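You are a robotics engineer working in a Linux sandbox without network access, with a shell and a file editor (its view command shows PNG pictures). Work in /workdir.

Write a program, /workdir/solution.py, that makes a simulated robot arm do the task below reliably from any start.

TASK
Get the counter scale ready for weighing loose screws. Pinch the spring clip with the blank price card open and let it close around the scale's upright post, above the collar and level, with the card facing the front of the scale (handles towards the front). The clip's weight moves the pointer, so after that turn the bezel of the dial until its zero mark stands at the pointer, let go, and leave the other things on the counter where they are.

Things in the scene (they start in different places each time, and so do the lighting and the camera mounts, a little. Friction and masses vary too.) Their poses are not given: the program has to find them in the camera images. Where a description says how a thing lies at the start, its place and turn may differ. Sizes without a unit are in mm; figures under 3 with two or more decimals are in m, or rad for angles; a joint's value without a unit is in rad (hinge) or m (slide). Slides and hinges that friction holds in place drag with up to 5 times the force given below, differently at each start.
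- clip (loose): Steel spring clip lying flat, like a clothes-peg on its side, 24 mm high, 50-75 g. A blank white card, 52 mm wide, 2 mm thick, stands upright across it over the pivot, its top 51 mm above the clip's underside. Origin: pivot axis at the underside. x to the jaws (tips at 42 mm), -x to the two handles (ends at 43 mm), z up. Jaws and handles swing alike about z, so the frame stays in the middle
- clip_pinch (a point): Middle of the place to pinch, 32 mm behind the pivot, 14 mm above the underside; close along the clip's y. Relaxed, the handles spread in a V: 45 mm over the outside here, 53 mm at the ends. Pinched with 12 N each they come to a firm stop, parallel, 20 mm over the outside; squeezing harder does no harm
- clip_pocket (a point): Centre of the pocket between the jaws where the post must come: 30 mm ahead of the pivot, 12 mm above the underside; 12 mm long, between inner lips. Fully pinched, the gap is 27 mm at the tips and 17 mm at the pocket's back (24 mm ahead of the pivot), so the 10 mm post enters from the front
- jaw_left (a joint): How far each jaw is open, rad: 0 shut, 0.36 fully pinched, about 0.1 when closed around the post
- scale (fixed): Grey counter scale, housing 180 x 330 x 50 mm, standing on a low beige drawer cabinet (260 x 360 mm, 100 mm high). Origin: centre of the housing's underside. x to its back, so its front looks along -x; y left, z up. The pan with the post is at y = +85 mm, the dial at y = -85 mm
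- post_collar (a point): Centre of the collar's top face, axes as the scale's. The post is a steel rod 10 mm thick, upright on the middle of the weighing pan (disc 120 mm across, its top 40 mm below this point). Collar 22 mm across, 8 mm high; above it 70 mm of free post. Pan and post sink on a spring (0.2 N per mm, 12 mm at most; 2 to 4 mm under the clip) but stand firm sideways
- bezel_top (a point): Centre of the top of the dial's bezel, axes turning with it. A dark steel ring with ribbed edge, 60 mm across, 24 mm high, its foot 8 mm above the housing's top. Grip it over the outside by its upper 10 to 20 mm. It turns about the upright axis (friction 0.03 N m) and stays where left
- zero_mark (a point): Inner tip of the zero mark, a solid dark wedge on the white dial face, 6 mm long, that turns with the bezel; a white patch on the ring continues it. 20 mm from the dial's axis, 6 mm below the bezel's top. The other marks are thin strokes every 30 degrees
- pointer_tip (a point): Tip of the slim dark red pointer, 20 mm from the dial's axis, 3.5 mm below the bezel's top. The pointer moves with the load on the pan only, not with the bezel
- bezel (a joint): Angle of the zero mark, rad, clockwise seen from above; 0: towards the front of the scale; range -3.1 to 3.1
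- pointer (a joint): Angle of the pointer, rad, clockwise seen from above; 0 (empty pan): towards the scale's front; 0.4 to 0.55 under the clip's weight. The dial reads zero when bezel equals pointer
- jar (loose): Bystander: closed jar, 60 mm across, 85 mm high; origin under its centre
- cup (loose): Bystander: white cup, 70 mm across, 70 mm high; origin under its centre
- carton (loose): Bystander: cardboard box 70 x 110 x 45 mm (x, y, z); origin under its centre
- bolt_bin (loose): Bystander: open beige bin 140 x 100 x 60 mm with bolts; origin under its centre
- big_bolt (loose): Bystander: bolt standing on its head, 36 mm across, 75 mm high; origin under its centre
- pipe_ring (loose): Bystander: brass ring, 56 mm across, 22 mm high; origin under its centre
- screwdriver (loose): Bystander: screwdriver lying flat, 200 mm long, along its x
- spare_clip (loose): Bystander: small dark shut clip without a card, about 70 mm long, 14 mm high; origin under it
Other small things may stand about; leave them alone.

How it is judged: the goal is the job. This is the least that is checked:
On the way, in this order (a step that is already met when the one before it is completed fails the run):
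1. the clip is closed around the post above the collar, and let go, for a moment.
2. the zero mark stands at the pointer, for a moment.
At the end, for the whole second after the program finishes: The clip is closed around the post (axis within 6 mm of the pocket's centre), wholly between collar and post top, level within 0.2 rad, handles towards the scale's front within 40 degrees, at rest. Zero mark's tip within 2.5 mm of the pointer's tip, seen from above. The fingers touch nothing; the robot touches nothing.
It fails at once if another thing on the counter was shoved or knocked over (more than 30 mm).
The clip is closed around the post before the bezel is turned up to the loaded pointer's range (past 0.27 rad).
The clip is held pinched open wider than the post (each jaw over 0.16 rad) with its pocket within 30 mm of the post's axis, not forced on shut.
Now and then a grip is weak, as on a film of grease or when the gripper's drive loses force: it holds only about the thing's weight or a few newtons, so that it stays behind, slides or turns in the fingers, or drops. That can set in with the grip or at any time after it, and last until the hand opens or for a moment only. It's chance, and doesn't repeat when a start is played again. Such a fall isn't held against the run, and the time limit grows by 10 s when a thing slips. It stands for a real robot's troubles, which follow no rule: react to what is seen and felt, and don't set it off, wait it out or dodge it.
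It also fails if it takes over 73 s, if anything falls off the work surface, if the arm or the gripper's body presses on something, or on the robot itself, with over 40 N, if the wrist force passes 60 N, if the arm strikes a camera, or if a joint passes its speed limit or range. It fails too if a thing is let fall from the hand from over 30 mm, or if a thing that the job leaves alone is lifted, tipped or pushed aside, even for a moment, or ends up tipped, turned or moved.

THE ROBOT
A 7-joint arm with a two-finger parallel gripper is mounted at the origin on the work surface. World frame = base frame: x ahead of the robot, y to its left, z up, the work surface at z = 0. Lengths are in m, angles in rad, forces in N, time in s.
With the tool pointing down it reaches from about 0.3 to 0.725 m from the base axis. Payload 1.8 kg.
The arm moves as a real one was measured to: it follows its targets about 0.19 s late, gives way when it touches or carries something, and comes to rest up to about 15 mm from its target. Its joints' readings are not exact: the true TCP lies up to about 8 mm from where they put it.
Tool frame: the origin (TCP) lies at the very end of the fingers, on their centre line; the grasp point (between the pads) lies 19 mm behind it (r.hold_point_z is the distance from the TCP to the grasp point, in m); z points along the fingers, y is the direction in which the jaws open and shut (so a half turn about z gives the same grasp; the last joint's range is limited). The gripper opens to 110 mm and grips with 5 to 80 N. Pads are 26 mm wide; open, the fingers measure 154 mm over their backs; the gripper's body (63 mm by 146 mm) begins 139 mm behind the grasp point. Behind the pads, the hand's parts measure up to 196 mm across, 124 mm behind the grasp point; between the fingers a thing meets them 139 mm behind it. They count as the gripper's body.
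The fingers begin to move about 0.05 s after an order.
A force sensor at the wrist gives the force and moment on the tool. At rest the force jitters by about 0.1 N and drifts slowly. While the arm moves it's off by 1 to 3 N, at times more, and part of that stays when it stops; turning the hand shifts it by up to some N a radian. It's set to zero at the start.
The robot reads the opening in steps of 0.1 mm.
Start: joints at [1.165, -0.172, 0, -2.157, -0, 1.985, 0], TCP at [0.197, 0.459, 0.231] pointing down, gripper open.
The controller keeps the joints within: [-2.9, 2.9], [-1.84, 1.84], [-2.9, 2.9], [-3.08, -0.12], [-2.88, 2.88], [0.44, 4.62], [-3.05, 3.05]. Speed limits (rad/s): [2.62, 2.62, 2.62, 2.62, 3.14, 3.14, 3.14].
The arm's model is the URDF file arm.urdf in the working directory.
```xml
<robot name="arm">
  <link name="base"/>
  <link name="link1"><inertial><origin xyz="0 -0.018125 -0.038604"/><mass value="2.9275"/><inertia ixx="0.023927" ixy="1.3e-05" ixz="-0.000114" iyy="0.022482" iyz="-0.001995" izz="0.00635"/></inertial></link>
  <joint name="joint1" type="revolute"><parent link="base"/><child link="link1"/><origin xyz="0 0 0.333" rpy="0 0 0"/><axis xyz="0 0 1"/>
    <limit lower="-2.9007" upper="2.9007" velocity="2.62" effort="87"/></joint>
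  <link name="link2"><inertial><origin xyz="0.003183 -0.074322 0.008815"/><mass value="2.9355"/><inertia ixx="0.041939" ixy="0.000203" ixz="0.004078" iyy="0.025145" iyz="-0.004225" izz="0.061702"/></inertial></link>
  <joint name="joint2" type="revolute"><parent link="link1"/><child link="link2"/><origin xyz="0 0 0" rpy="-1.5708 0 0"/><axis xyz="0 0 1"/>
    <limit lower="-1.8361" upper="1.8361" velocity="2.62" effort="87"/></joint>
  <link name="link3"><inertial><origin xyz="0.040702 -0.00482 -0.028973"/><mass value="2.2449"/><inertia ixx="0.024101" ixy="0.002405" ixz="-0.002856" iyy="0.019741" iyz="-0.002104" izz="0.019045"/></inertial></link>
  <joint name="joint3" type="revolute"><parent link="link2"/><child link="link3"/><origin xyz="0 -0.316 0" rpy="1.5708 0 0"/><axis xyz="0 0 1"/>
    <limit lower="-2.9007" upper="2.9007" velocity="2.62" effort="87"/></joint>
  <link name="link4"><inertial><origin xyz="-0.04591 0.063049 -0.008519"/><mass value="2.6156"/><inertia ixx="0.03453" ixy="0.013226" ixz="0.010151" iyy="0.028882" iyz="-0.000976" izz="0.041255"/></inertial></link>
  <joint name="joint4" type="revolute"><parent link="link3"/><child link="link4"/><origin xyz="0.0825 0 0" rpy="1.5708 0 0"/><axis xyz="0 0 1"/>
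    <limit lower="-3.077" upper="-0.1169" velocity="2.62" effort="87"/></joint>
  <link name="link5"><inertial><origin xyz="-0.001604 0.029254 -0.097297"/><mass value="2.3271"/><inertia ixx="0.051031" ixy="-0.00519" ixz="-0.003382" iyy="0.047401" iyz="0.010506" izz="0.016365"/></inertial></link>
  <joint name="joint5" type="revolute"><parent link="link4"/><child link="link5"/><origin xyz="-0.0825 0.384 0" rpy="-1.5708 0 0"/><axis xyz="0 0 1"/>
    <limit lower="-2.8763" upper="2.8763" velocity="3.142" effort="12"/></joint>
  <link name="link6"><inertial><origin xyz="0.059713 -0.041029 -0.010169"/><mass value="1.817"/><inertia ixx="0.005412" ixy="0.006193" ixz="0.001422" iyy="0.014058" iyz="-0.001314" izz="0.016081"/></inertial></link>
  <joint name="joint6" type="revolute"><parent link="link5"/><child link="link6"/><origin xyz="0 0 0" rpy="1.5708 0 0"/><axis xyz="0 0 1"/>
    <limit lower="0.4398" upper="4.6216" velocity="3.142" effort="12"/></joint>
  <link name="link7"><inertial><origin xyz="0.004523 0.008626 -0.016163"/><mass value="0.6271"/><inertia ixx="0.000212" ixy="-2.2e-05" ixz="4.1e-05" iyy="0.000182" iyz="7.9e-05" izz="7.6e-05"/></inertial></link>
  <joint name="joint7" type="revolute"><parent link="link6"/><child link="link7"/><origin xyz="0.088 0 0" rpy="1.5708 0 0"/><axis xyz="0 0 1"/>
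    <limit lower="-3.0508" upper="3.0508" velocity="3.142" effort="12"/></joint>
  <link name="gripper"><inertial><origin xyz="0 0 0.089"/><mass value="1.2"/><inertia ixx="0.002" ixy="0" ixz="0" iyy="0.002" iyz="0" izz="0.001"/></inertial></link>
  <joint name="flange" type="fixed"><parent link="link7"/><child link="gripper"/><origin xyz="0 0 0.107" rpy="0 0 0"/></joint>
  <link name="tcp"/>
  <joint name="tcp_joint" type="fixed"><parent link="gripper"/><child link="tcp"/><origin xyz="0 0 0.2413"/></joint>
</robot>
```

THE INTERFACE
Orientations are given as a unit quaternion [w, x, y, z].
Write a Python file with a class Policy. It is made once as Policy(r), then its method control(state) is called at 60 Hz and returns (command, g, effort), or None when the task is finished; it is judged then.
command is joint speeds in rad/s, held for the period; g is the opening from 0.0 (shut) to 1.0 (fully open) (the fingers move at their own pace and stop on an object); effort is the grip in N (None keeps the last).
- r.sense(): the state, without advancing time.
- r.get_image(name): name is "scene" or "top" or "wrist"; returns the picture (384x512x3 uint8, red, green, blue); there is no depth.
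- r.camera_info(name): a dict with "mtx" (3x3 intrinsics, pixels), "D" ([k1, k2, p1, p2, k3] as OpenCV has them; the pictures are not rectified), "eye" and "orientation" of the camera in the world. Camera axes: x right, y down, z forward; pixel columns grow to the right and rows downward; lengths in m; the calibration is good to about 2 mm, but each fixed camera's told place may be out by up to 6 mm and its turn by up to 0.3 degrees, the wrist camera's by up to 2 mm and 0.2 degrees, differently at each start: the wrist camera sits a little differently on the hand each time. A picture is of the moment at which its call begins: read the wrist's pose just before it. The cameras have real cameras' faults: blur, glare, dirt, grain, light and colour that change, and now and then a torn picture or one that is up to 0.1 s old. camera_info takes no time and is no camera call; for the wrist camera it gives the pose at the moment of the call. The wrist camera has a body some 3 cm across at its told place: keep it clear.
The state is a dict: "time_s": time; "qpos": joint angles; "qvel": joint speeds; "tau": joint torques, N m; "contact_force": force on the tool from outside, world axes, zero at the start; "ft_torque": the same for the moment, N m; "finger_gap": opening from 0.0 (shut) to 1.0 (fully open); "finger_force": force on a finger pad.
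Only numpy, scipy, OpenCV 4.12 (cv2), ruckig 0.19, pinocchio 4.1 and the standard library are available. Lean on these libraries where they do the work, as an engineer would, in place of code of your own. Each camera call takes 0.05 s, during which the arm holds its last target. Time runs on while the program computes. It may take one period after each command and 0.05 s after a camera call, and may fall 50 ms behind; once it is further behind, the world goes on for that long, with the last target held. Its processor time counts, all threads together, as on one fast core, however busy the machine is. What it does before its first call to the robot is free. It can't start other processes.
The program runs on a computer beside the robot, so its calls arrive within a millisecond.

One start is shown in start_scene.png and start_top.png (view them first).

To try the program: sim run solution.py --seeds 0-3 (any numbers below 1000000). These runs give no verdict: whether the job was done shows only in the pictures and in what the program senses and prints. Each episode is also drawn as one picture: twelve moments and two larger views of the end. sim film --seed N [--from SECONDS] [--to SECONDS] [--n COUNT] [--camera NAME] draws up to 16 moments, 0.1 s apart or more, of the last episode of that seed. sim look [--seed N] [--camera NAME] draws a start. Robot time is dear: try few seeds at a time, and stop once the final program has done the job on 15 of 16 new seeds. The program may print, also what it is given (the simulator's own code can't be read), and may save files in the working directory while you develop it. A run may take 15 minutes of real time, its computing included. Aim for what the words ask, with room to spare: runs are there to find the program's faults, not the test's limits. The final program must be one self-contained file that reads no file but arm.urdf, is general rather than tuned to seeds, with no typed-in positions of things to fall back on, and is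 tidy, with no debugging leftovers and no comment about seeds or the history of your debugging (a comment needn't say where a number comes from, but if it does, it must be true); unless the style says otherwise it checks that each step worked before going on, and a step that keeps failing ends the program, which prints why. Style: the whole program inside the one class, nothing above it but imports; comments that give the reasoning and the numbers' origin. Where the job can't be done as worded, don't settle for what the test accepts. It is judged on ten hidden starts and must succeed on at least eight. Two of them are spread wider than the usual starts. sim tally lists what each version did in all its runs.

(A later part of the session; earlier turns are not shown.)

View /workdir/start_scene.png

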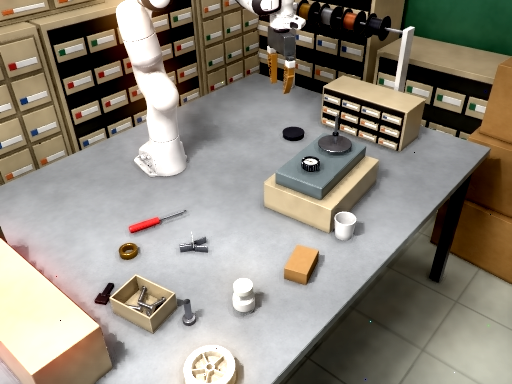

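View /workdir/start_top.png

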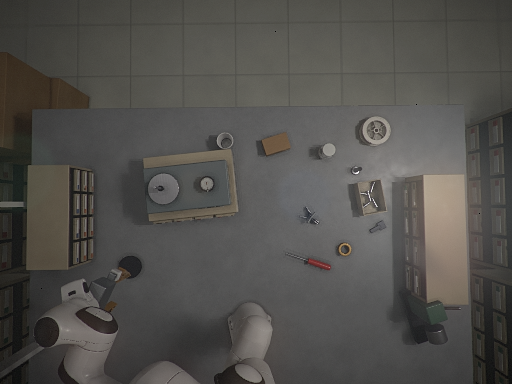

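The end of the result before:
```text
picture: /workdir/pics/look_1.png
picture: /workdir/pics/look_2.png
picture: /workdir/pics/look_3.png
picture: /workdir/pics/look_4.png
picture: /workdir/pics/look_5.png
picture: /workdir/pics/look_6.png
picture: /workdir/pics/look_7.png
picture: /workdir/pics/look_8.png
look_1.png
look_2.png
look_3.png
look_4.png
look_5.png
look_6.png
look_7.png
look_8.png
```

```bash
cd /workdir; python -c "
import cv2,numpy as np
ims=[cv2.imread(f'pics/look_{i}.png') for i in range(1,9)]
print([i.shape for i in ims])
cv2.imwrite('m.png',np.vstack([np.hstack(ims[0:3]),np.hstack(ims[3:6])]))
"
```

View /workdir/m.png

View /workdir/pics/look_7.png

View /workdir/pics/look_8.png

```text
[(384, 512, 3), (384, 512, 3), (384, 512, 3), (384, 512, 3), (384, 512, 3), (384, 512, 3), (384, 512, 3), (384, 512, 3)]
```

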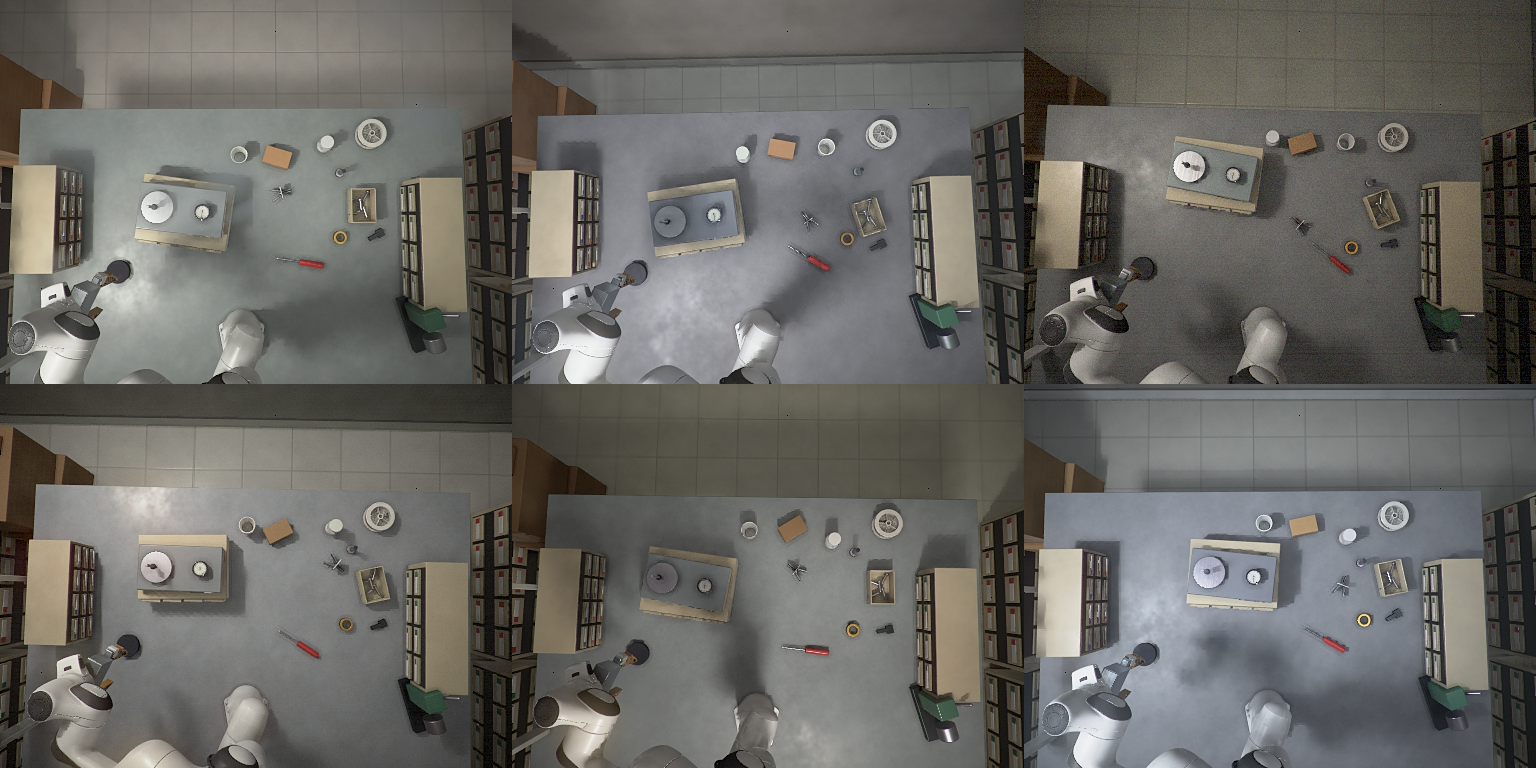

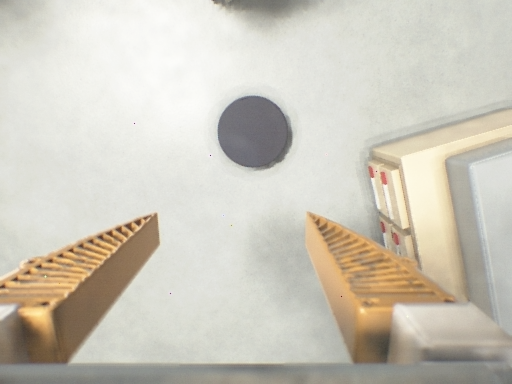

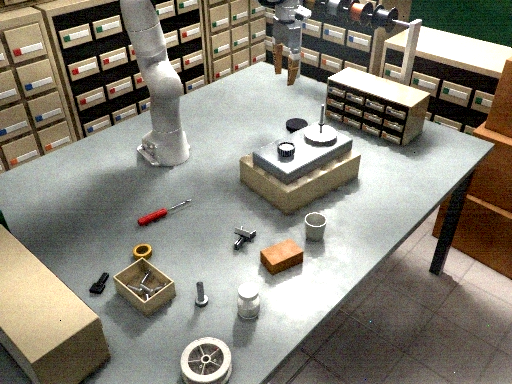

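```bash
cd /workdir; mkdir -p dev d; cat > dev/p0.py <<'E'
import numpy as np, pinocchio as pin, pickle
class Policy:
    def __init__(s,r):
        s.r=r
        np.set_printoptions(precision=4,suppress=True)
        m=pin.buildModelFromUrdf('arm.urdf');d=m.createData()
        st=r.sense();print(st, r.hold_point_z, [a for a in dir(r) if a[0]!='_'])
        pin.framesForwardKinematics(m,d,np.array(st['qpos']));T=d.oMf[m.getFrameId('tcp')].homogeneous
        print(T)
        for n in ['scene','top','wrist']:
            c=r.camera_info(n);print(n,c)
        w,x,y,z=c['orientation']
        C=np.eye(4);C[:3,:3]=pin.Quaternion(w,x,y,z).matrix();C[:3,3]=c['eye']
        print(np.linalg.inv(T)@C)
    def control(s,st): return None
E
sim run dev/p0.py --seeds 0-1
```

```text
seed 0: ran (1.3 s)
  peaks (forces smoothed over 0.04 s; joint_speed as a share of its limit): {'wrist_N': 0.03, 'joint_speed': 0.0}
  printed:
    {'time_s': 0.0, 'qpos': array([ 1.1649, -0.1723, -0.0002, -2.1557, -0.    ,  1.9854,  0.    ]), 'qvel': array([-0.0008, -0.0001, -0.0004,  0.0004,  0.0005,  0.0009, -0.    ]), 'tau': array([ -0.0289, -26.7213,  -0.1253,  24.9044,   0.7363,   2.5736,
             0.0284]), 'contact_force': array([0., 0., 0.]), 'ft_torque': array([-0.0024, -0.0015, -0.0036]), 'finger_force': 0.0, 'finger_gap': 0.9995294117647059} 0.0189 ['PlanningError', 'camera_info', 'get_image', 'hold_point_z', 'sense']
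    [[ 0.3949  0.9187  0.0007  0.1977]
     [ 0.9187 -0.3949  0.0018  0.4599]
     [ 0.0019 -0.     -1.      0.2319]
     [ 0.      0.      0.      1.    ]]
    scene {'mtx': array([[483.6 ,   0.  , 265.66],
           [  0.  , 483.6 , 191.1 ],
           [  0.  ,   0.  ,   1.  ]]), 'D': array([0.0327, 0.    , 0.    , 0.    , 0.    ]), 'eye': array([ 1.3504, -0.9603,  1.0619]), 'orientation': array([-0.4169,  0.837 ,  0.3178, -0.1571])}
    top {'mtx': array([[330.5333,   0.    , 255.5   ],
           [  0.    , 330.5333, 191.5   ],
           [  0.    ,   0.    ,   1.    ]]), 'D': array([-0.,  0.,  0.,  0.,  0.]), 'eye': array([ 0.4758, -0.0565,  1.4014]), 'orientation': array([ 0.0209, -0.7042,  0.7094, -0.0224])}
    wrist {'mtx': array([[312.728,   0.   , 257.1  ],
           [  0.   , 312.368, 194.532],
           [  0.   ,   0.   ,   1.   ]]), 'D': array([-0.0547,  0.0613, -0.0006,  0.001 , -0.0202]), 'eye': array([0.2468, 0.5231, 0.4542]), 'orientation': array([ 0.115 ,  0.9726, -0.2006, -0.0243])}
    [[-0.0009 -0.9719 -0.2354  0.0778]
     [ 1.     -0.0007 -0.0013  0.0201]
     [ 0.0011 -0.2354  0.9719 -0.2222]
     [ 0.      0.      0.      1.    ]]
seed 1: ran (1.3 s)
  peaks (forces smoothed over 0.04 s; joint_speed as a share of its limit): {'wrist_N': 0.03, 'joint_speed': 0.0}
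  printed:
    {'time_s': 0.0, 'qpos': array([ 1.165 , -0.1723, -0.0002, -2.1558,  0.    ,  1.9854, -0.    ]), 'qvel': array([-0.0007,  0.0002,  0.001 ,  0.001 ,  0.0006,  0.0004,  0.0002]), 'tau': array([ -0.0211, -26.6632,  -0.0974,  24.9736,   0.7881,   2.5959,
             0.0275]), 'contact_force': array([0., 0., 0.]), 'ft_torque': array([ 0.0035, -0.0081,  0.0024]), 'finger_force': 0.0, 'finger_gap': 0.9995294117647059} 0.0189 ['PlanningError', 'camera_info', 'get_image', 'hold_point_z', 'sense']
    [[ 0.3949  0.9187  0.0007  0.1977]
     [ 0.9187 -0.3949  0.0018  0.4599]
     [ 0.0019 -0.     -1.      0.2319]
     [ 0.      0.      0.      1.    ]]
    scene {'mtx': array([[483.6 ,   0.  , 265.66],
           [  0.  , 483.6 , 191.1 ],
           [  0.  ,   0.  ,   1.  ]]), 'D': array([0.0327, 0.    , 0.    , 0.    , 0.    ]), 'eye': array([ 1.3532, -0.9817,  1.0235]), 'orientation': array([-0.4292,  0.8326,  0.3131, -0.1566])}
    top {'mtx': array([[330.5333,   0.    , 255.5   ],
           [  0.    , 330.5333, 191.5   ],
           [  0.    ,   0.    ,   1.    ]]), 'D': array([-0.,  0.,  0.,  0.,  0.]), 'eye': array([ 0.4583, -0.046 ,  1.4225]), 'orientation': array([ 0.0255, -0.6995,  0.7138, -0.0241])}
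    wrist {'mtx': array([[312.728,   0.   , 257.1  ],
           [  0.   , 312.368, 194.532],
           [  0.   ,   0.   ,   1.   ]]), 'D': array([-0.0547,  0.0613, -0.0006,  0.001 , -0.0202]), 'eye': array([0.2468, 0.5231, 0.4542]), 'orientation': array([ 0.115 ,  0.9726, -0.2006, -0.0243])}
    [[-0.0009 -0.9719 -0.2354  0.0778]
     [ 1.     -0.0007 -0.0013  0.0201]
     [ 0.0011 -0.2354  0.9719 -0.2222]
     [ 0.      0.      0.      1.    ]]
2 run
```

```bash
cd /workdir; cat > dev/base.py <<'E'
import numpy as np, pinocchio as pin, pickle, cv2, time
from ruckig import Ruckig, InputParameter, Trajectory
class Base:
    DT=1/60
    def __init__(s,r):
        s.r=r
        np.set_printoptions(precision=4,suppress=True,linewidth=150)
        s.m=pin.buildModelFromUrdf('arm.urdf');s.d=s.m.createData();s.f=s.m.getFrameId('tcp')
        s.st=r.sense(); s.qc=np.array(s.st['qpos']); s.g=1.;s.eff=20.
        T=s.fk(s.qc); s.x=np.r_[T[:3,3],np.arctan2(T[1,0],T[0,0])]
        s.log=[];s.ims=[];s.gen=s.run()
        s.tag='%d'%(time.time()*10%1e7)
    def fk(s,q):
        pin.framesForwardKinematics(s.m,s.d,np.asarray(q));return s.d.oMf[s.f].homogeneous.copy()
    def ik(s,x,q):
        c,n=np.cos(x[3]),np.sin(x[3]);R=np.array([[c,n,0],[n,-c,0],[0,0,-1.]])
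        q=q.copy()
        for i in range(4):
            T=s.fk(q);e=np.r_[x[:3]-T[:3,3],pin.log3(R@T[:3,:3].T)]
            J=pin.computeFrameJacobian(s.m,s.d,q,s.f,pin.LOCAL_WORLD_ALIGNED)
            k=[0,1,3,4,5,6]
            q[k]+=np.linalg.solve(J[:,k],e)
        return q
    def step(s,q):
        v=np.clip((q-s.qc)/s.DT,-2,2);s.qc=s.qc+v*s.DT
        st=s.st
        s.log.append(np.r_[st['time_s'],s.qc,st['qpos'],st['contact_force'],st['finger_gap'],st['finger_force'],s.x,st['tau'],st['ft_torque']])
        return v
    def move(s,x,v=.35,a=1.):
        i=InputParameter(4);i.current_position=list(s.x);i.target_position=list(x)
        i.max_velocity=[v]*3+[1.5];i.max_acceleration=[a]*3+[4];i.max_jerk=[a*8]*3+[30]
        tr=Trajectory(4);Ruckig(4).calculate(i,tr);t=0
        while t<tr.duration:
            t+=s.DT;s.x=np.array(tr.at_time(min(t,tr.duration))[0]);yield s.step(s.ik(s.x,s.qc))
    def wait(s,t):
        for i in range(int(t*60)): yield s.step(s.qc)
    def snap(s,n,lab=''):
        c=s.r.camera_info(n);st=s.r.sense();im=s.r.get_image(n)
        s.ims.append(dict(n=n,c=c,st=st,im=im,lab=lab,T=s.fk(st['qpos'])))
    def control(s,st):
        s.st=st
        try: v=next(s.gen)
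        except StopIteration:
            pickle.dump((np.array(s.log),s.ims),open('d/%s.pk'%s.tag,'wb'));print(s.tag);return None
        return v,s.g,s.eff
E
cat dev/base.py > dev/p1.py; cat >> dev/p1.py <<'E'
class Policy(Base):
    def run(s):
        s.snap('top');s.snap('scene')
        for x in [(.3,.35,.36,.8),(.45,.28,.36,0),(.45,.12,.24,0),(.48,-.15,.3,0),(.48,-.2,.13,0)]:
            if x[2]==.3: yield from s.move((.45,.1,.3,0))
            yield from s.move(x); yield from s.wait(1.);print(s.fk(s.st['qpos'])[:3,3]-x[:3],s.st['qpos']-s.qc,s.st['contact_force']);s.snap('wrist')
E
sim run dev/p1.py --seeds 0-1
```

```text
seed 0: ran (12.32 s)
  peaks (forces smoothed over 0.04 s; joint_speed as a share of its limit): {'wrist_N': 3.31, 'joint_speed': 0.33}
  printed:
    [ 0.0061  0.003  -0.0001] [ 0.0006  0.0008 -0.0065 -0.0033  0.0001  0.0207 -0.0184] [ 1.4905 -0.4169 -0.0499]
    [ 0.006   0.0001 -0.0032] [-0.0002 -0.0041 -0.0055 -0.0169  0.      0.0296 -0.0186] [ 3.2036 -3.0861  0.0632]
    [ 0.0026  0.0002 -0.0001] [ 0.0028  0.0289 -0.0042  0.033   0.     -0.0245  0.0079] [ 3.4138 -3.2366 -0.1323]
    [ 0.0036 -0.     -0.0027] [ 0.0059 -0.0036 -0.0039 -0.0139  0.      0.0239  0.0108] [ 3.1879 -3.2432  0.0719]
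    [-0.001   0.002  -0.0041] [ 0.0068  0.0154 -0.0039  0.0112  0.     -0.0125  0.0146] [ 3.3617 -3.177  -0.0179]
    2228166
seed 1: ran (12.32 s)
  peaks (forces smoothed over 0.04 s; joint_speed as a share of its limit): {'wrist_N': 3.32, 'joint_speed': 0.33}
  printed:
    [ 0.0061  0.003  -0.0001] [ 0.0006  0.0008 -0.0065 -0.0033  0.0001  0.0207 -0.0184] [-0.9403 -0.4034  0.0733]
    [ 0.006   0.0001 -0.0032] [-0.0002 -0.0042 -0.0055 -0.0169  0.      0.0296 -0.0186] [-2.8728  0.0292 -0.1196]
    [ 0.0026  0.0002 -0.0001] [ 0.0028  0.0289 -0.0042  0.033   0.0001 -0.0245  0.0079] [-3.1878 -0.1144  0.0263]
    [ 0.0036 -0.     -0.0027] [ 0.0059 -0.0036 -0.0039 -0.0139  0.      0.0239  0.0108] [-3.2703 -0.13   -0.004 ]
    [-0.001   0.002  -0.0041] [ 0.0068  0.0154 -0.0039  0.0112  0.     -0.0126  0.0146] [-3.0087 -0.082   0.0438]
    2228166
seed 0 drawn, picture: /workdir/pics/film_4_0.png
seed 1 drawn, picture: /workdir/pics/film_4_1.png
2 run
```

```bash
cd /workdir; sed -i "s|s.tag=.*|s.tag='%d'%(r.camera_info('top')['eye'][0]*1e7%1e5)|" dev/base.py; cat > dev/show.py <<'E'
import sys,pickle,cv2,numpy as np
def mont(ims,cols=3,out='m.png'):
    ims=list(ims)
    while len(ims)%cols: ims.append(ims[0]*0)
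    cv2.imwrite(out,np.vstack([np.hstack(ims[i:i+cols]) for i in range(0,len(ims),cols)]))
if __name__=='__main__':
    L,I=pickle.load(open('d/%s.pk'%sys.argv[1],'rb'))
    idx=eval(sys.argv[2]) if len(sys.argv)>2 else range(len(I))
    mont([I[i]['im'][:,:,::-1] for i in idx])
E
python dev/show.py 2228166 '[0,2,3,4,5,6]'
```

View /workdir/m.png

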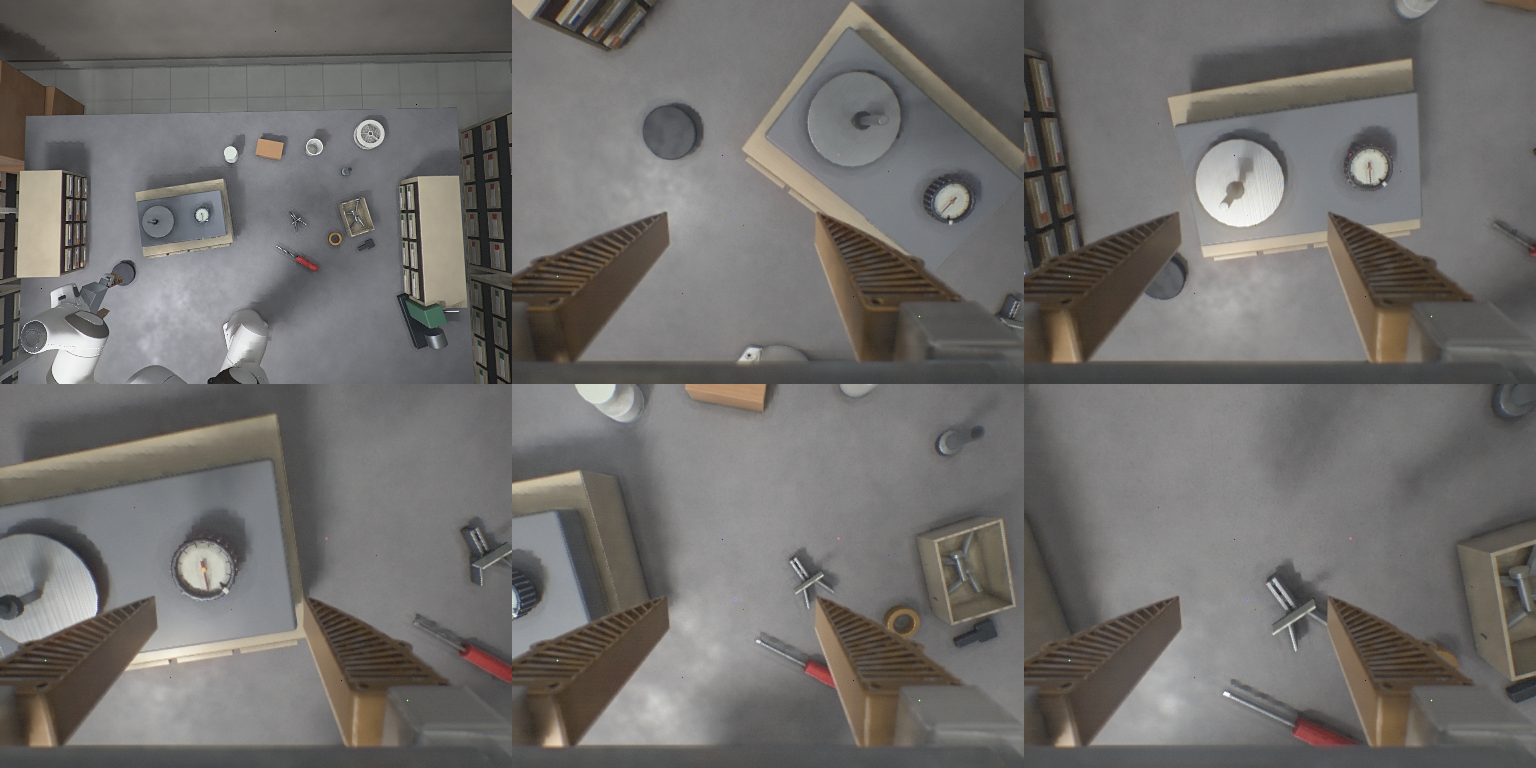

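```bash
cd /workdir; python -c "
import pickle,cv2,numpy as np,sys
sys.path.insert(0,'dev');from show import mont
np.set_printoptions(precision=4,suppress=True,linewidth=170)
L,I=pickle.load(open('d/2228166.pk','rb'))
def z(i,x,y,h=64): return cv2.resize(I[i]['im'][y-h:y+h,x-h:x+h,::-1],(512,512),interpolation=cv2.INTER_CUBIC)
mont([z(6,270,230),z(4,205,185),z(3,215,185),z(2,345,120),z(0,298,220,24),z(5,298,195,40)])
for r in L[::6][:70]: print(round(r[0],2),r[8:15]-r[1:8],r[1:8][[0,1,3,5,6]])
"
```

View /workdir/m.png

```text
0.0 [-0.     -0.0019  0.     -0.0025  0.      0.0025 -0.    ] [ 1.165  -0.1704 -2.1532  1.9828  0.    ]
0.2 [ 0.0055  0.0027  0.     -0.0031  0.      0.0077 -0.0024] [ 1.1594 -0.175  -2.1527  1.9777  0.0024]
0.3 [ 0.0328  0.0243 -0.     -0.0072  0.      0.0334 -0.014 ] [ 1.1317 -0.1966 -2.1485  1.952   0.014 ]
0.4 [ 0.0756  0.0601 -0.     -0.0212  0.      0.0846 -0.0262] [ 1.0818 -0.2331 -2.1338  1.9007  0.0274]
0.5 [ 0.1075  0.0878 -0.0001 -0.0518  0.      0.1412 -0.0269] [ 1.0252 -0.2684 -2.0968  1.8284  0.0367]
0.6 [ 0.1214  0.0911 -0.0019 -0.0819  0.0001  0.1674 -0.0272] [ 0.9666 -0.2926 -2.0465  1.7538  0.0439]
0.7 [ 0.122   0.0721 -0.0066 -0.0896  0.      0.1539 -0.0325] [ 0.9094 -0.3046 -2.0014  1.6968  0.0514]
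0.8 [ 0.0983  0.041  -0.0116 -0.0721  0.0001  0.1118 -0.0401] [ 0.8724 -0.3066 -1.972   1.6654  0.0599]
0.9 [ 0.0522  0.0139 -0.015  -0.0382  0.0001  0.0625 -0.0403] [ 0.8625 -0.3065 -1.9637  1.6571  0.0622]
1.0 [ 0.0142 -0.0024 -0.0162 -0.012   0.0001  0.0306 -0.0389] [ 0.8624 -0.3065 -1.9635  1.657   0.0622]
1.1 [ 0.0009 -0.0075 -0.0162 -0.0035  0.0001  0.0213 -0.0348] [ 0.8624 -0.3065 -1.9635  1.657   0.0622]
1.2 [ 0.0006 -0.0059 -0.0141 -0.0033  0.0001  0.0207 -0.0278] [ 0.8624 -0.3065 -1.9635  1.657   0.0622]
1.3 [ 0.0006 -0.0028 -0.0096 -0.0033  0.0001  0.0207 -0.0223] [ 0.8624 -0.3065 -1.9635  1.657   0.0622]
1.4 [ 0.0006 -0.0003 -0.0069 -0.0033  0.0001  0.0207 -0.0194] [ 0.8624 -0.3065 -1.9635  1.657   0.0622]
1.5 [ 0.0006  0.0007 -0.0065 -0.0033  0.0001  0.0207 -0.0186] [ 0.8624 -0.3065 -1.9635  1.657   0.0622]
1.6 [ 0.0006  0.0009 -0.0065 -0.0033  0.0001  0.0207 -0.0185] [ 0.8624 -0.3065 -1.9635  1.657   0.0622]
1.7 [ 0.0006  0.0008 -0.0065 -0.0033  0.0001  0.0207 -0.0184] [ 0.8624 -0.3065 -1.9635  1.657   0.0622]
1.8 [ 0.0006  0.0008 -0.0065 -0.0033  0.0001  0.0207 -0.0184] [ 0.8624 -0.3065 -1.9635  1.657   0.0622]
1.9 [ 0.0006  0.0008 -0.0065 -0.0033  0.0001  0.0207 -0.0184] [ 0.8624 -0.3065 -1.9635  1.657   0.0622]
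2.05 [ 0.0011  0.0009 -0.0065 -0.0032  0.      0.0207 -0.0185] [ 0.8618 -0.3066 -1.9636  1.657   0.0623]
2.15 [ 0.0139  0.0016 -0.0065 -0.0026  0.0001  0.0207 -0.0218] [ 0.849  -0.3073 -1.9642  1.657   0.0657]
2.25 [ 0.047  -0.0082 -0.0065 -0.0119  0.0001  0.0204 -0.0385] [ 0.8153 -0.2975 -1.9549  1.6573  0.0853]
2.35 [ 0.0807 -0.0336 -0.0065 -0.0368  0.      0.0197 -0.0761] [ 0.7717 -0.272  -1.93    1.658   0.135 ]
2.45 [ 0.0959 -0.061  -0.0065 -0.0655  0.      0.0197 -0.1378] [ 0.7284 -0.2417 -1.8997  1.658   0.223 ]
2.55 [ 0.0949 -0.0821 -0.0066 -0.0885  0.      0.0205 -0.1957] [ 0.6869 -0.2085 -1.8657  1.6572  0.3305]
2.65 [ 0.0882 -0.0955 -0.0073 -0.1044  0.      0.0225 -0.2218] [ 0.6473 -0.1727 -1.8279  1.6552  0.433 ]
2.75 [ 0.0816 -0.1034 -0.008  -0.1158  0.      0.0257 -0.2017] [ 0.6097 -0.1346 -1.7865  1.652   0.5053]
2.85 [ 0.073  -0.0986 -0.0082 -0.1144  0.      0.0292 -0.1511] [ 0.5779 -0.1042 -1.7527  1.6485  0.5435]
2.95 [ 0.0548 -0.0718 -0.0082 -0.0882  0.      0.0305 -0.0958] [ 0.5594 -0.0939 -1.7411  1.6472  0.5554]
3.05 [ 0.0265 -0.0398 -0.0082 -0.0561  0.      0.0307 -0.0572] [ 0.5568 -0.0929 -1.7399  1.647   0.5566]
3.15 [ 0.0065 -0.0175 -0.0082 -0.0345  0.      0.0307 -0.0397] [ 0.5568 -0.0929 -1.7399  1.647   0.5566]
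3.25 [-0.0001 -0.0068 -0.0082 -0.024   0.      0.0307 -0.0308] [ 0.5568 -0.0929 -1.7399  1.647   0.5566]
3.35 [-0.0002 -0.0041 -0.0074 -0.0203  0.      0.0307 -0.0244] [ 0.5568 -0.0929 -1.7399  1.647   0.5566]
3.45 [-0.0002 -0.0042 -0.0062 -0.0185  0.      0.0303 -0.0209] [ 0.5568 -0.0929 -1.7399  1.647   0.5566]
3.55 [-0.0002 -0.0041 -0.0056 -0.0173  0.      0.0298 -0.0194] [ 0.5568 -0.0929 -1.7399  1.647   0.5566]
3.65 [-0.0002 -0.0042 -0.0055 -0.0169  0.      0.0297 -0.0189] [ 0.5568 -0.0929 -1.7399  1.647   0.5566]
3.75 [-0.0002 -0.0042 -0.0055 -0.0169  0.      0.0296 -0.0187] [ 0.5568 -0.0929 -1.7399  1.647   0.5566]
3.85 [-0.0002 -0.0041 -0.0055 -0.0169  0.      0.0296 -0.0186] [ 0.5568 -0.0929 -1.7399  1.647   0.5566]
3.95 [-0.0002 -0.0041 -0.0055 -0.0169  0.      0.0296 -0.0186] [ 0.5568 -0.0929 -1.7399  1.647   0.5566]
4.05 [-0.0002 -0.0042 -0.0055 -0.0169  0.      0.0296 -0.0186] [ 0.5568 -0.0929 -1.7399  1.647   0.5566]
4.2 [ 0.0019 -0.0014 -0.0055 -0.0103  0.      0.0258 -0.0164] [ 0.5546 -0.0957 -1.7465  1.6508  0.5545]
4.3 [ 0.0161  0.0164 -0.0055  0.0321  0.      0.0011 -0.0022] [ 0.5404 -0.1134 -1.789   1.6756  0.5403]
4.4 [ 0.0462  0.0501 -0.0055  0.1124  0.     -0.0464  0.029 ] [ 0.5092 -0.1472 -1.8703  1.7231  0.5091]
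4.5 [ 0.0859  0.0915 -0.0055  0.1938  0.     -0.0983  0.0776] [ 0.4596 -0.1901 -1.966   1.7759  0.4595]
4.6 [ 0.121   0.1225 -0.0055  0.2408  0.     -0.1265  0.1198] [ 0.3976 -0.2319 -2.0591  1.8272  0.3974]
4.7 [ 0.1334  0.1308 -0.0056  0.2476  0.0001 -0.1325  0.1361] [ 0.3372 -0.262  -2.1393  1.8773  0.3371]
4.8 [ 0.1156  0.1165 -0.007   0.2248  0.0001 -0.1299  0.1209] [ 0.2926 -0.2763 -2.2013  1.925   0.2925]
4.9 [ 0.0786  0.0921 -0.0108  0.1773  0.0001 -0.1096  0.0845] [ 0.2675 -0.2807 -2.2369  1.9562  0.2674]
5.0 [ 0.0362  0.0697 -0.0133  0.1152  0.     -0.0713  0.0427] [ 0.2609 -0.2815 -2.246   1.9645  0.2608]
5.1 [ 0.0087  0.0543 -0.0134  0.0663  0.0001 -0.0404  0.0157] [ 0.2608 -0.2815 -2.2462  1.9647  0.2606]
5.2 [ 0.0027  0.0446 -0.0134  0.042   0.0001 -0.0273  0.008 ] [ 0.2608 -0.2815 -2.2462  1.9647  0.2606]
5.3 [ 0.0027  0.038  -0.0097  0.0344  0.0001 -0.0245  0.0079] [ 0.2608 -0.2815 -2.2462  1.9647  0.2606]
5.4 [ 0.0028  0.0333 -0.0058  0.0336  0.0001 -0.0245  0.0079] [ 0.2608 -0.2815 -2.2462  1.9647  0.2606]
5.5 [ 0.0027  0.0302 -0.0042  0.0336  0.0001 -0.0245  0.0079] [ 0.2608 -0.2815 -2.2462  1.9647  0.2606]
5.6 [ 0.0028  0.029  -0.0042  0.0336  0.0001 -0.0245  0.0079] [ 0.2608 -0.2815 -2.2462  1.9647  0.2606]
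5.7 [ 0.0027  0.0289 -0.0042  0.0335  0.0001 -0.0245  0.0079] [ 0.2608 -0.2815 -2.2462  1.9647  0.2606]
5.8 [ 0.0027  0.0289 -0.0042  0.0332  0.0001 -0.0245  0.0079] [ 0.2608 -0.2815 -2.2462  1.9647  0.2606]
5.9 [ 0.0027  0.0289 -0.0042  0.033   0.0001 -0.0245  0.0079] [ 0.2608 -0.2815 -2.2462  1.9647  0.2606]
6.0 [ 0.0028  0.0289 -0.0042  0.033   0.0001 -0.0245  0.0079] [ 0.2608 -0.2815 -2.2462  1.9647  0.2606]
6.15 [ 0.0031  0.0292 -0.0042  0.0328  0.0001 -0.024   0.0082] [ 0.2604 -0.2817 -2.246   1.9642  0.2603]
6.25 [ 0.0094  0.0339 -0.0042  0.0262  0.     -0.0128  0.0146] [ 0.2541 -0.2865 -2.2394  1.953   0.254 ]
6.35 [ 0.0179  0.043  -0.0042  0.0008  0.0001  0.0222  0.0231] [ 0.2455 -0.296  -2.214   1.918   0.2454]
6.45 [ 0.0244  0.0479 -0.0042 -0.0375  0.0001  0.0702  0.0302] [ 0.2369 -0.3054 -2.1754  1.87    0.2368]
6.55 [ 0.0268  0.0441 -0.0042 -0.0631  0.0001  0.1017  0.033 ] [ 0.2283 -0.3116 -2.1409  1.8293  0.2282]
6.65 [ 0.0259  0.0348 -0.0042 -0.0517  0.0001  0.085   0.0327] [ 0.2203 -0.315  -2.1265  1.8115  0.2202]
6.75 [ 0.0178  0.022  -0.0042 -0.023   0.0001  0.0504  0.0251] [ 0.2188 -0.3155 -2.1252  1.8097  0.2187]
6.85 [ 0.0152  0.0078 -0.0042 -0.0075  0.0001  0.0294  0.0232] [ 0.2136 -0.3121 -2.1219  1.8098  0.2135]
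6.95 [ 0.0345  0.001  -0.0042 -0.0039  0.0001  0.0236  0.0425] [ 0.1903 -0.3101 -2.12    1.8099  0.1902]
7.05 [ 0.073   0.0032 -0.0042 -0.0018  0.0001  0.0234  0.0797] [ 0.1458 -0.3121 -2.1219  1.8098  0.1456]
7.15 [ 0.1185  0.0053 -0.0042 -0.0001  0.0001  0.0235  0.1237] [ 0.0805 -0.3139 -2.1237  1.8098  0.0804]
```

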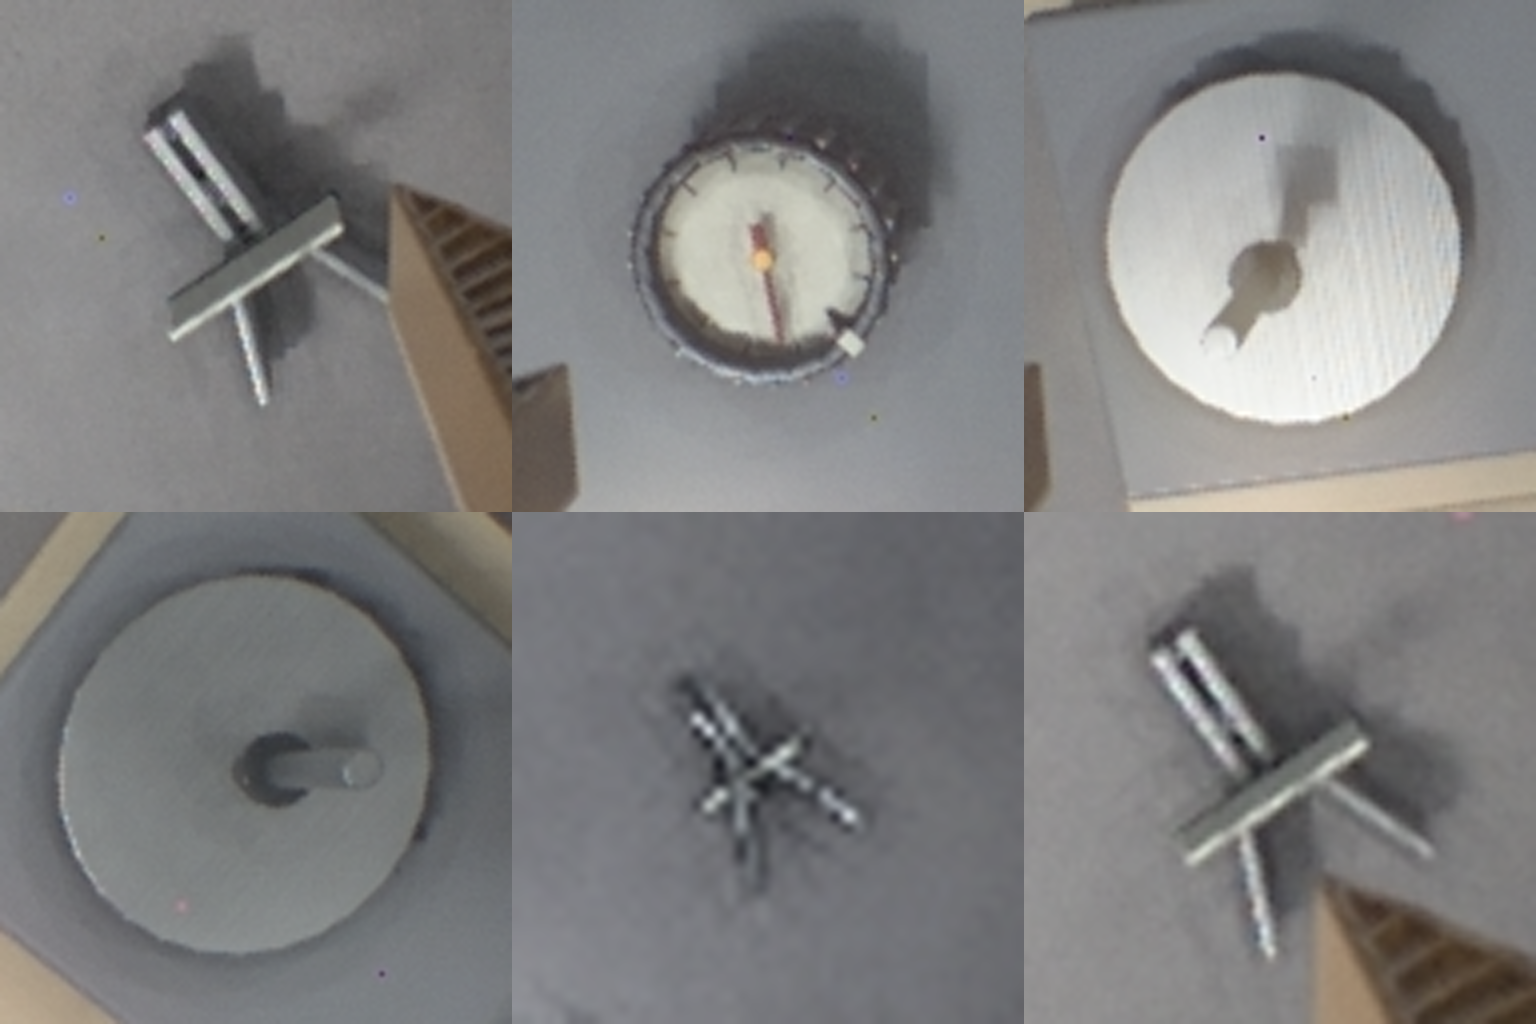

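```bash
cd /workdir; cat > dev/fit.py <<'E'
import pickle,numpy as np
from scipy.optimize import least_squares
np.set_printoptions(precision=4,suppress=True,linewidth=170)
L,I=pickle.load(open('d/2228166.pk','rb'))
t=np.arange(0,L[-1,0],1/240)
for j in [0,1,3,5,6]:
    qc=np.interp(t,L[:,0]+1/60,L[:,1+j]);q=np.interp(t,L[:,0],L[:,8+j])
    def sim(p):
        d,tau,w,b,tm=p;u=np.interp(t-d,t,qc);x=q[0];v=0;o=[]
        for k in range(len(t)):
            e=u[k]-x+b; e=np.sign(e)*max(abs(e)-w,0)
            v+=(e/tau-v)*(1-np.exp(-1/240/tm));x+=v/240;o.append(x)
        return np.array(o)-q
    r=least_squares(sim,[.05,.13,.01,0,.03],bounds=([0,.01,0,-.1,.002],[.3,.4,.1,.1,.3]),diff_step=1e-3,x_scale=[.05,.05,.01,.01,.02])
    print(j,r.x,r.fun.std())
E
python dev/fit.py
```

```text
0 [ 0.1032  0.0835  0.0108 -0.0035  0.0537] 0.0023164341393535955
1 [0.1224 0.1444 0.0058 0.0092 0.043 ] 0.013619222811938125
3 [0.0868 0.1454 0.0157 0.0068 0.031 ] 0.011637939792403356
5 [0.0392 0.1167 0.0343 0.0007 0.0791] 0.0030188979649242056
6 [ 0.0189  0.169   0.0181 -0.0046  0.0678] 0.004886194989589155
```

```bash
cd /workdir; mkdir -p looks; for s in $(seq 6 29); do p=$(sim look --seed $s --camera top | sed 's/picture: //'); mv $p looks/top_$s.png; done; for s in 0 1 2 3 4 5; do cp pics/look_$((s+1)).png looks/top_$s.png; done; python -c "
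import cv2,sys;sys.path.insert(0,'dev');from show import mont
mont([cv2.resize(cv2.imread(f'looks/top_{s}.png')[100:300,110:410],None,fx=1.5,fy=1.5) for s in range(6,30)],4)"
```

View /workdir/m.png

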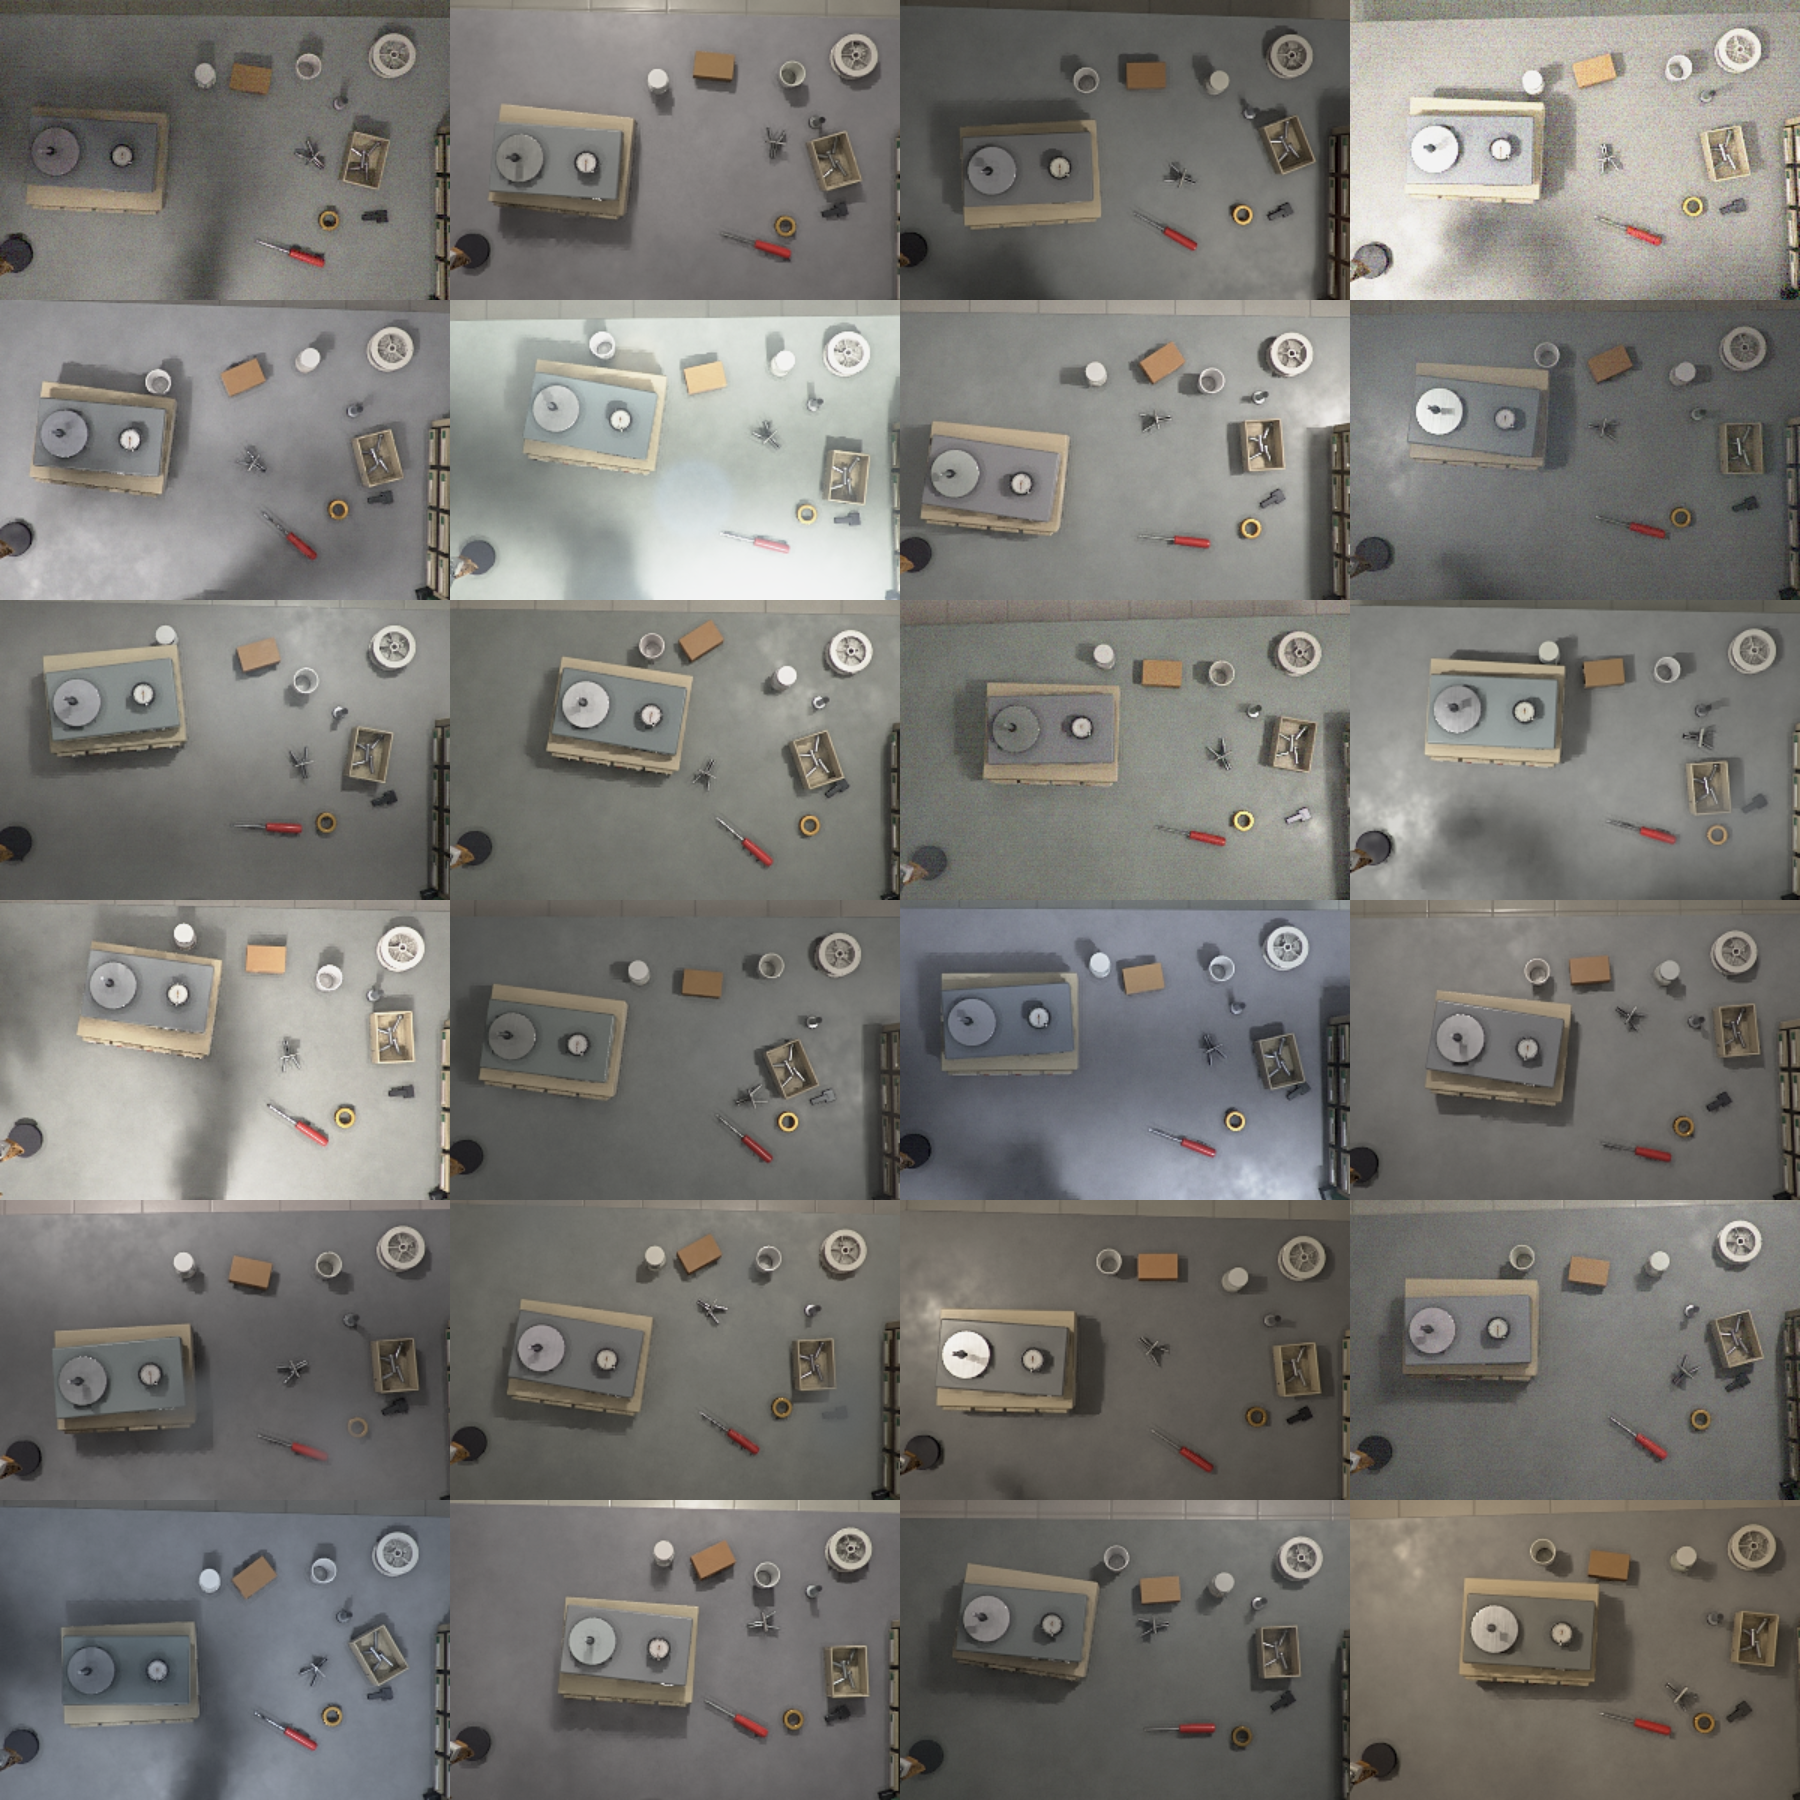

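```bash
cd /workdir; cat > dev/vis.py <<'E'
import pickle,cv2,numpy as np,sys
from scipy.spatial.transform import Rotation as Ro
from show import mont
np.set_printoptions(precision=4,suppress=True,linewidth=170)
def view(i):
    c=i['c'];return dict(K=c['mtx'],D=c['D'],eye=np.array(c['eye']),R=Ro.from_quat(c['orientation'],scalar_first=True).as_matrix(),im=i['im'])
def proj(v,P):
    P=np.asarray(P,float);return cv2.projectPoints(((P.reshape(-1,3)-v['eye'])@v['R']),np.zeros(3),np.zeros(3),v['K'],v['D'])[0].reshape(P.shape[:-1]+(2,))
def ray(v,u):
    return v['R']@np.r_[cv2.undistortPoints(np.array([[u]],float),v['K'],v['D']).ravel(),1]
def onz(v,u,z):
    d=ray(v,u);return v['eye']+d*(z-v['eye'][2])/d[2]
def tri(vs,us):
    A=0;b=0
    for v,u in zip(vs,us):
        d=ray(v,u);d/=np.linalg.norm(d);M=np.eye(3)-np.outer(d,d);A=A+M;b=b+M@v['eye']
    return np.linalg.solve(A,b)
def rect(v,c,yaw,half=.064,n=512,grid=True):
    a=np.linspace(half,-half,n);X,Y=np.meshgrid(a,a,indexing='ij');cs,sn=np.cos(yaw),np.sin(yaw)
    P=np.stack([c[0]+cs*X-sn*Y,c[1]+sn*X+cs*Y,X*0+c[2]],-1)
    o=cv2.remap(v['im'],proj(v,P).astype('f4'),None,cv2.INTER_CUBIC)[:,:,::-1].copy()
    if grid:
        for x in np.arange(-.2,.2,.01):
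            for y in np.arange(-.2,.2,.01):
                cv2.circle(o,(int(round((half-y)/2/half*(n-1))),int(round((half-x)/2/half*(n-1)))),2 if abs(x)+abs(y)<1e-6 else 1,(0,255,0),-1)
    return o
E
cd dev; python -c "
from vis import *
L,I=pickle.load(open('../d/2228166.pk','rb'));V=[view(i) for i in I]
def u(x,y,h,px,py): return (x-h+(px+.5)*2*h/512-.5,y-h+(py+.5)*2*h/512-.5)
print('post top',tri([V[3],V[2]],[u(215,185,64,194,342),u(345,120,64,362,256)]))
print('collar',tri([V[3],V[2]],[u(215,185,64,241,277),u(345,120,64,278,258)]))
print('pan',tri([V[3],V[2]],[u(215,185,64,260,248),u(345,120,64,246,254)]))
print('dial',onz(V[4],u(205,185,64,250,260),.18))
a=onz(V[6],u(270,230,64,173,337),.051);b=onz(V[6],u(270,230,64,340,229),.051);c=(a+b)/2;yaw=np.arctan2(*(a-b)[1::-1])-np.pi/2
print(c,np.linalg.norm(a-b),yaw)
mont([rect(V[6],[*c[:2],.024],yaw),rect(V[5],[*c[:2],.024],yaw),rect(V[4],onz(V[4],u(205,185,64,250,260),.18),.17,.04)],out='../m.png')
"
```

View /workdir/m.png

```text
post top [0.4516 0.3206 0.2798]
collar [0.4526 0.3202 0.2065]
pan [0.4543 0.3204 0.166 ]
dial [0.4698 0.1498 0.18  ]
[ 0.4394 -0.2293  0.051 ] 0.051288569456988384 0.599476185338589
```

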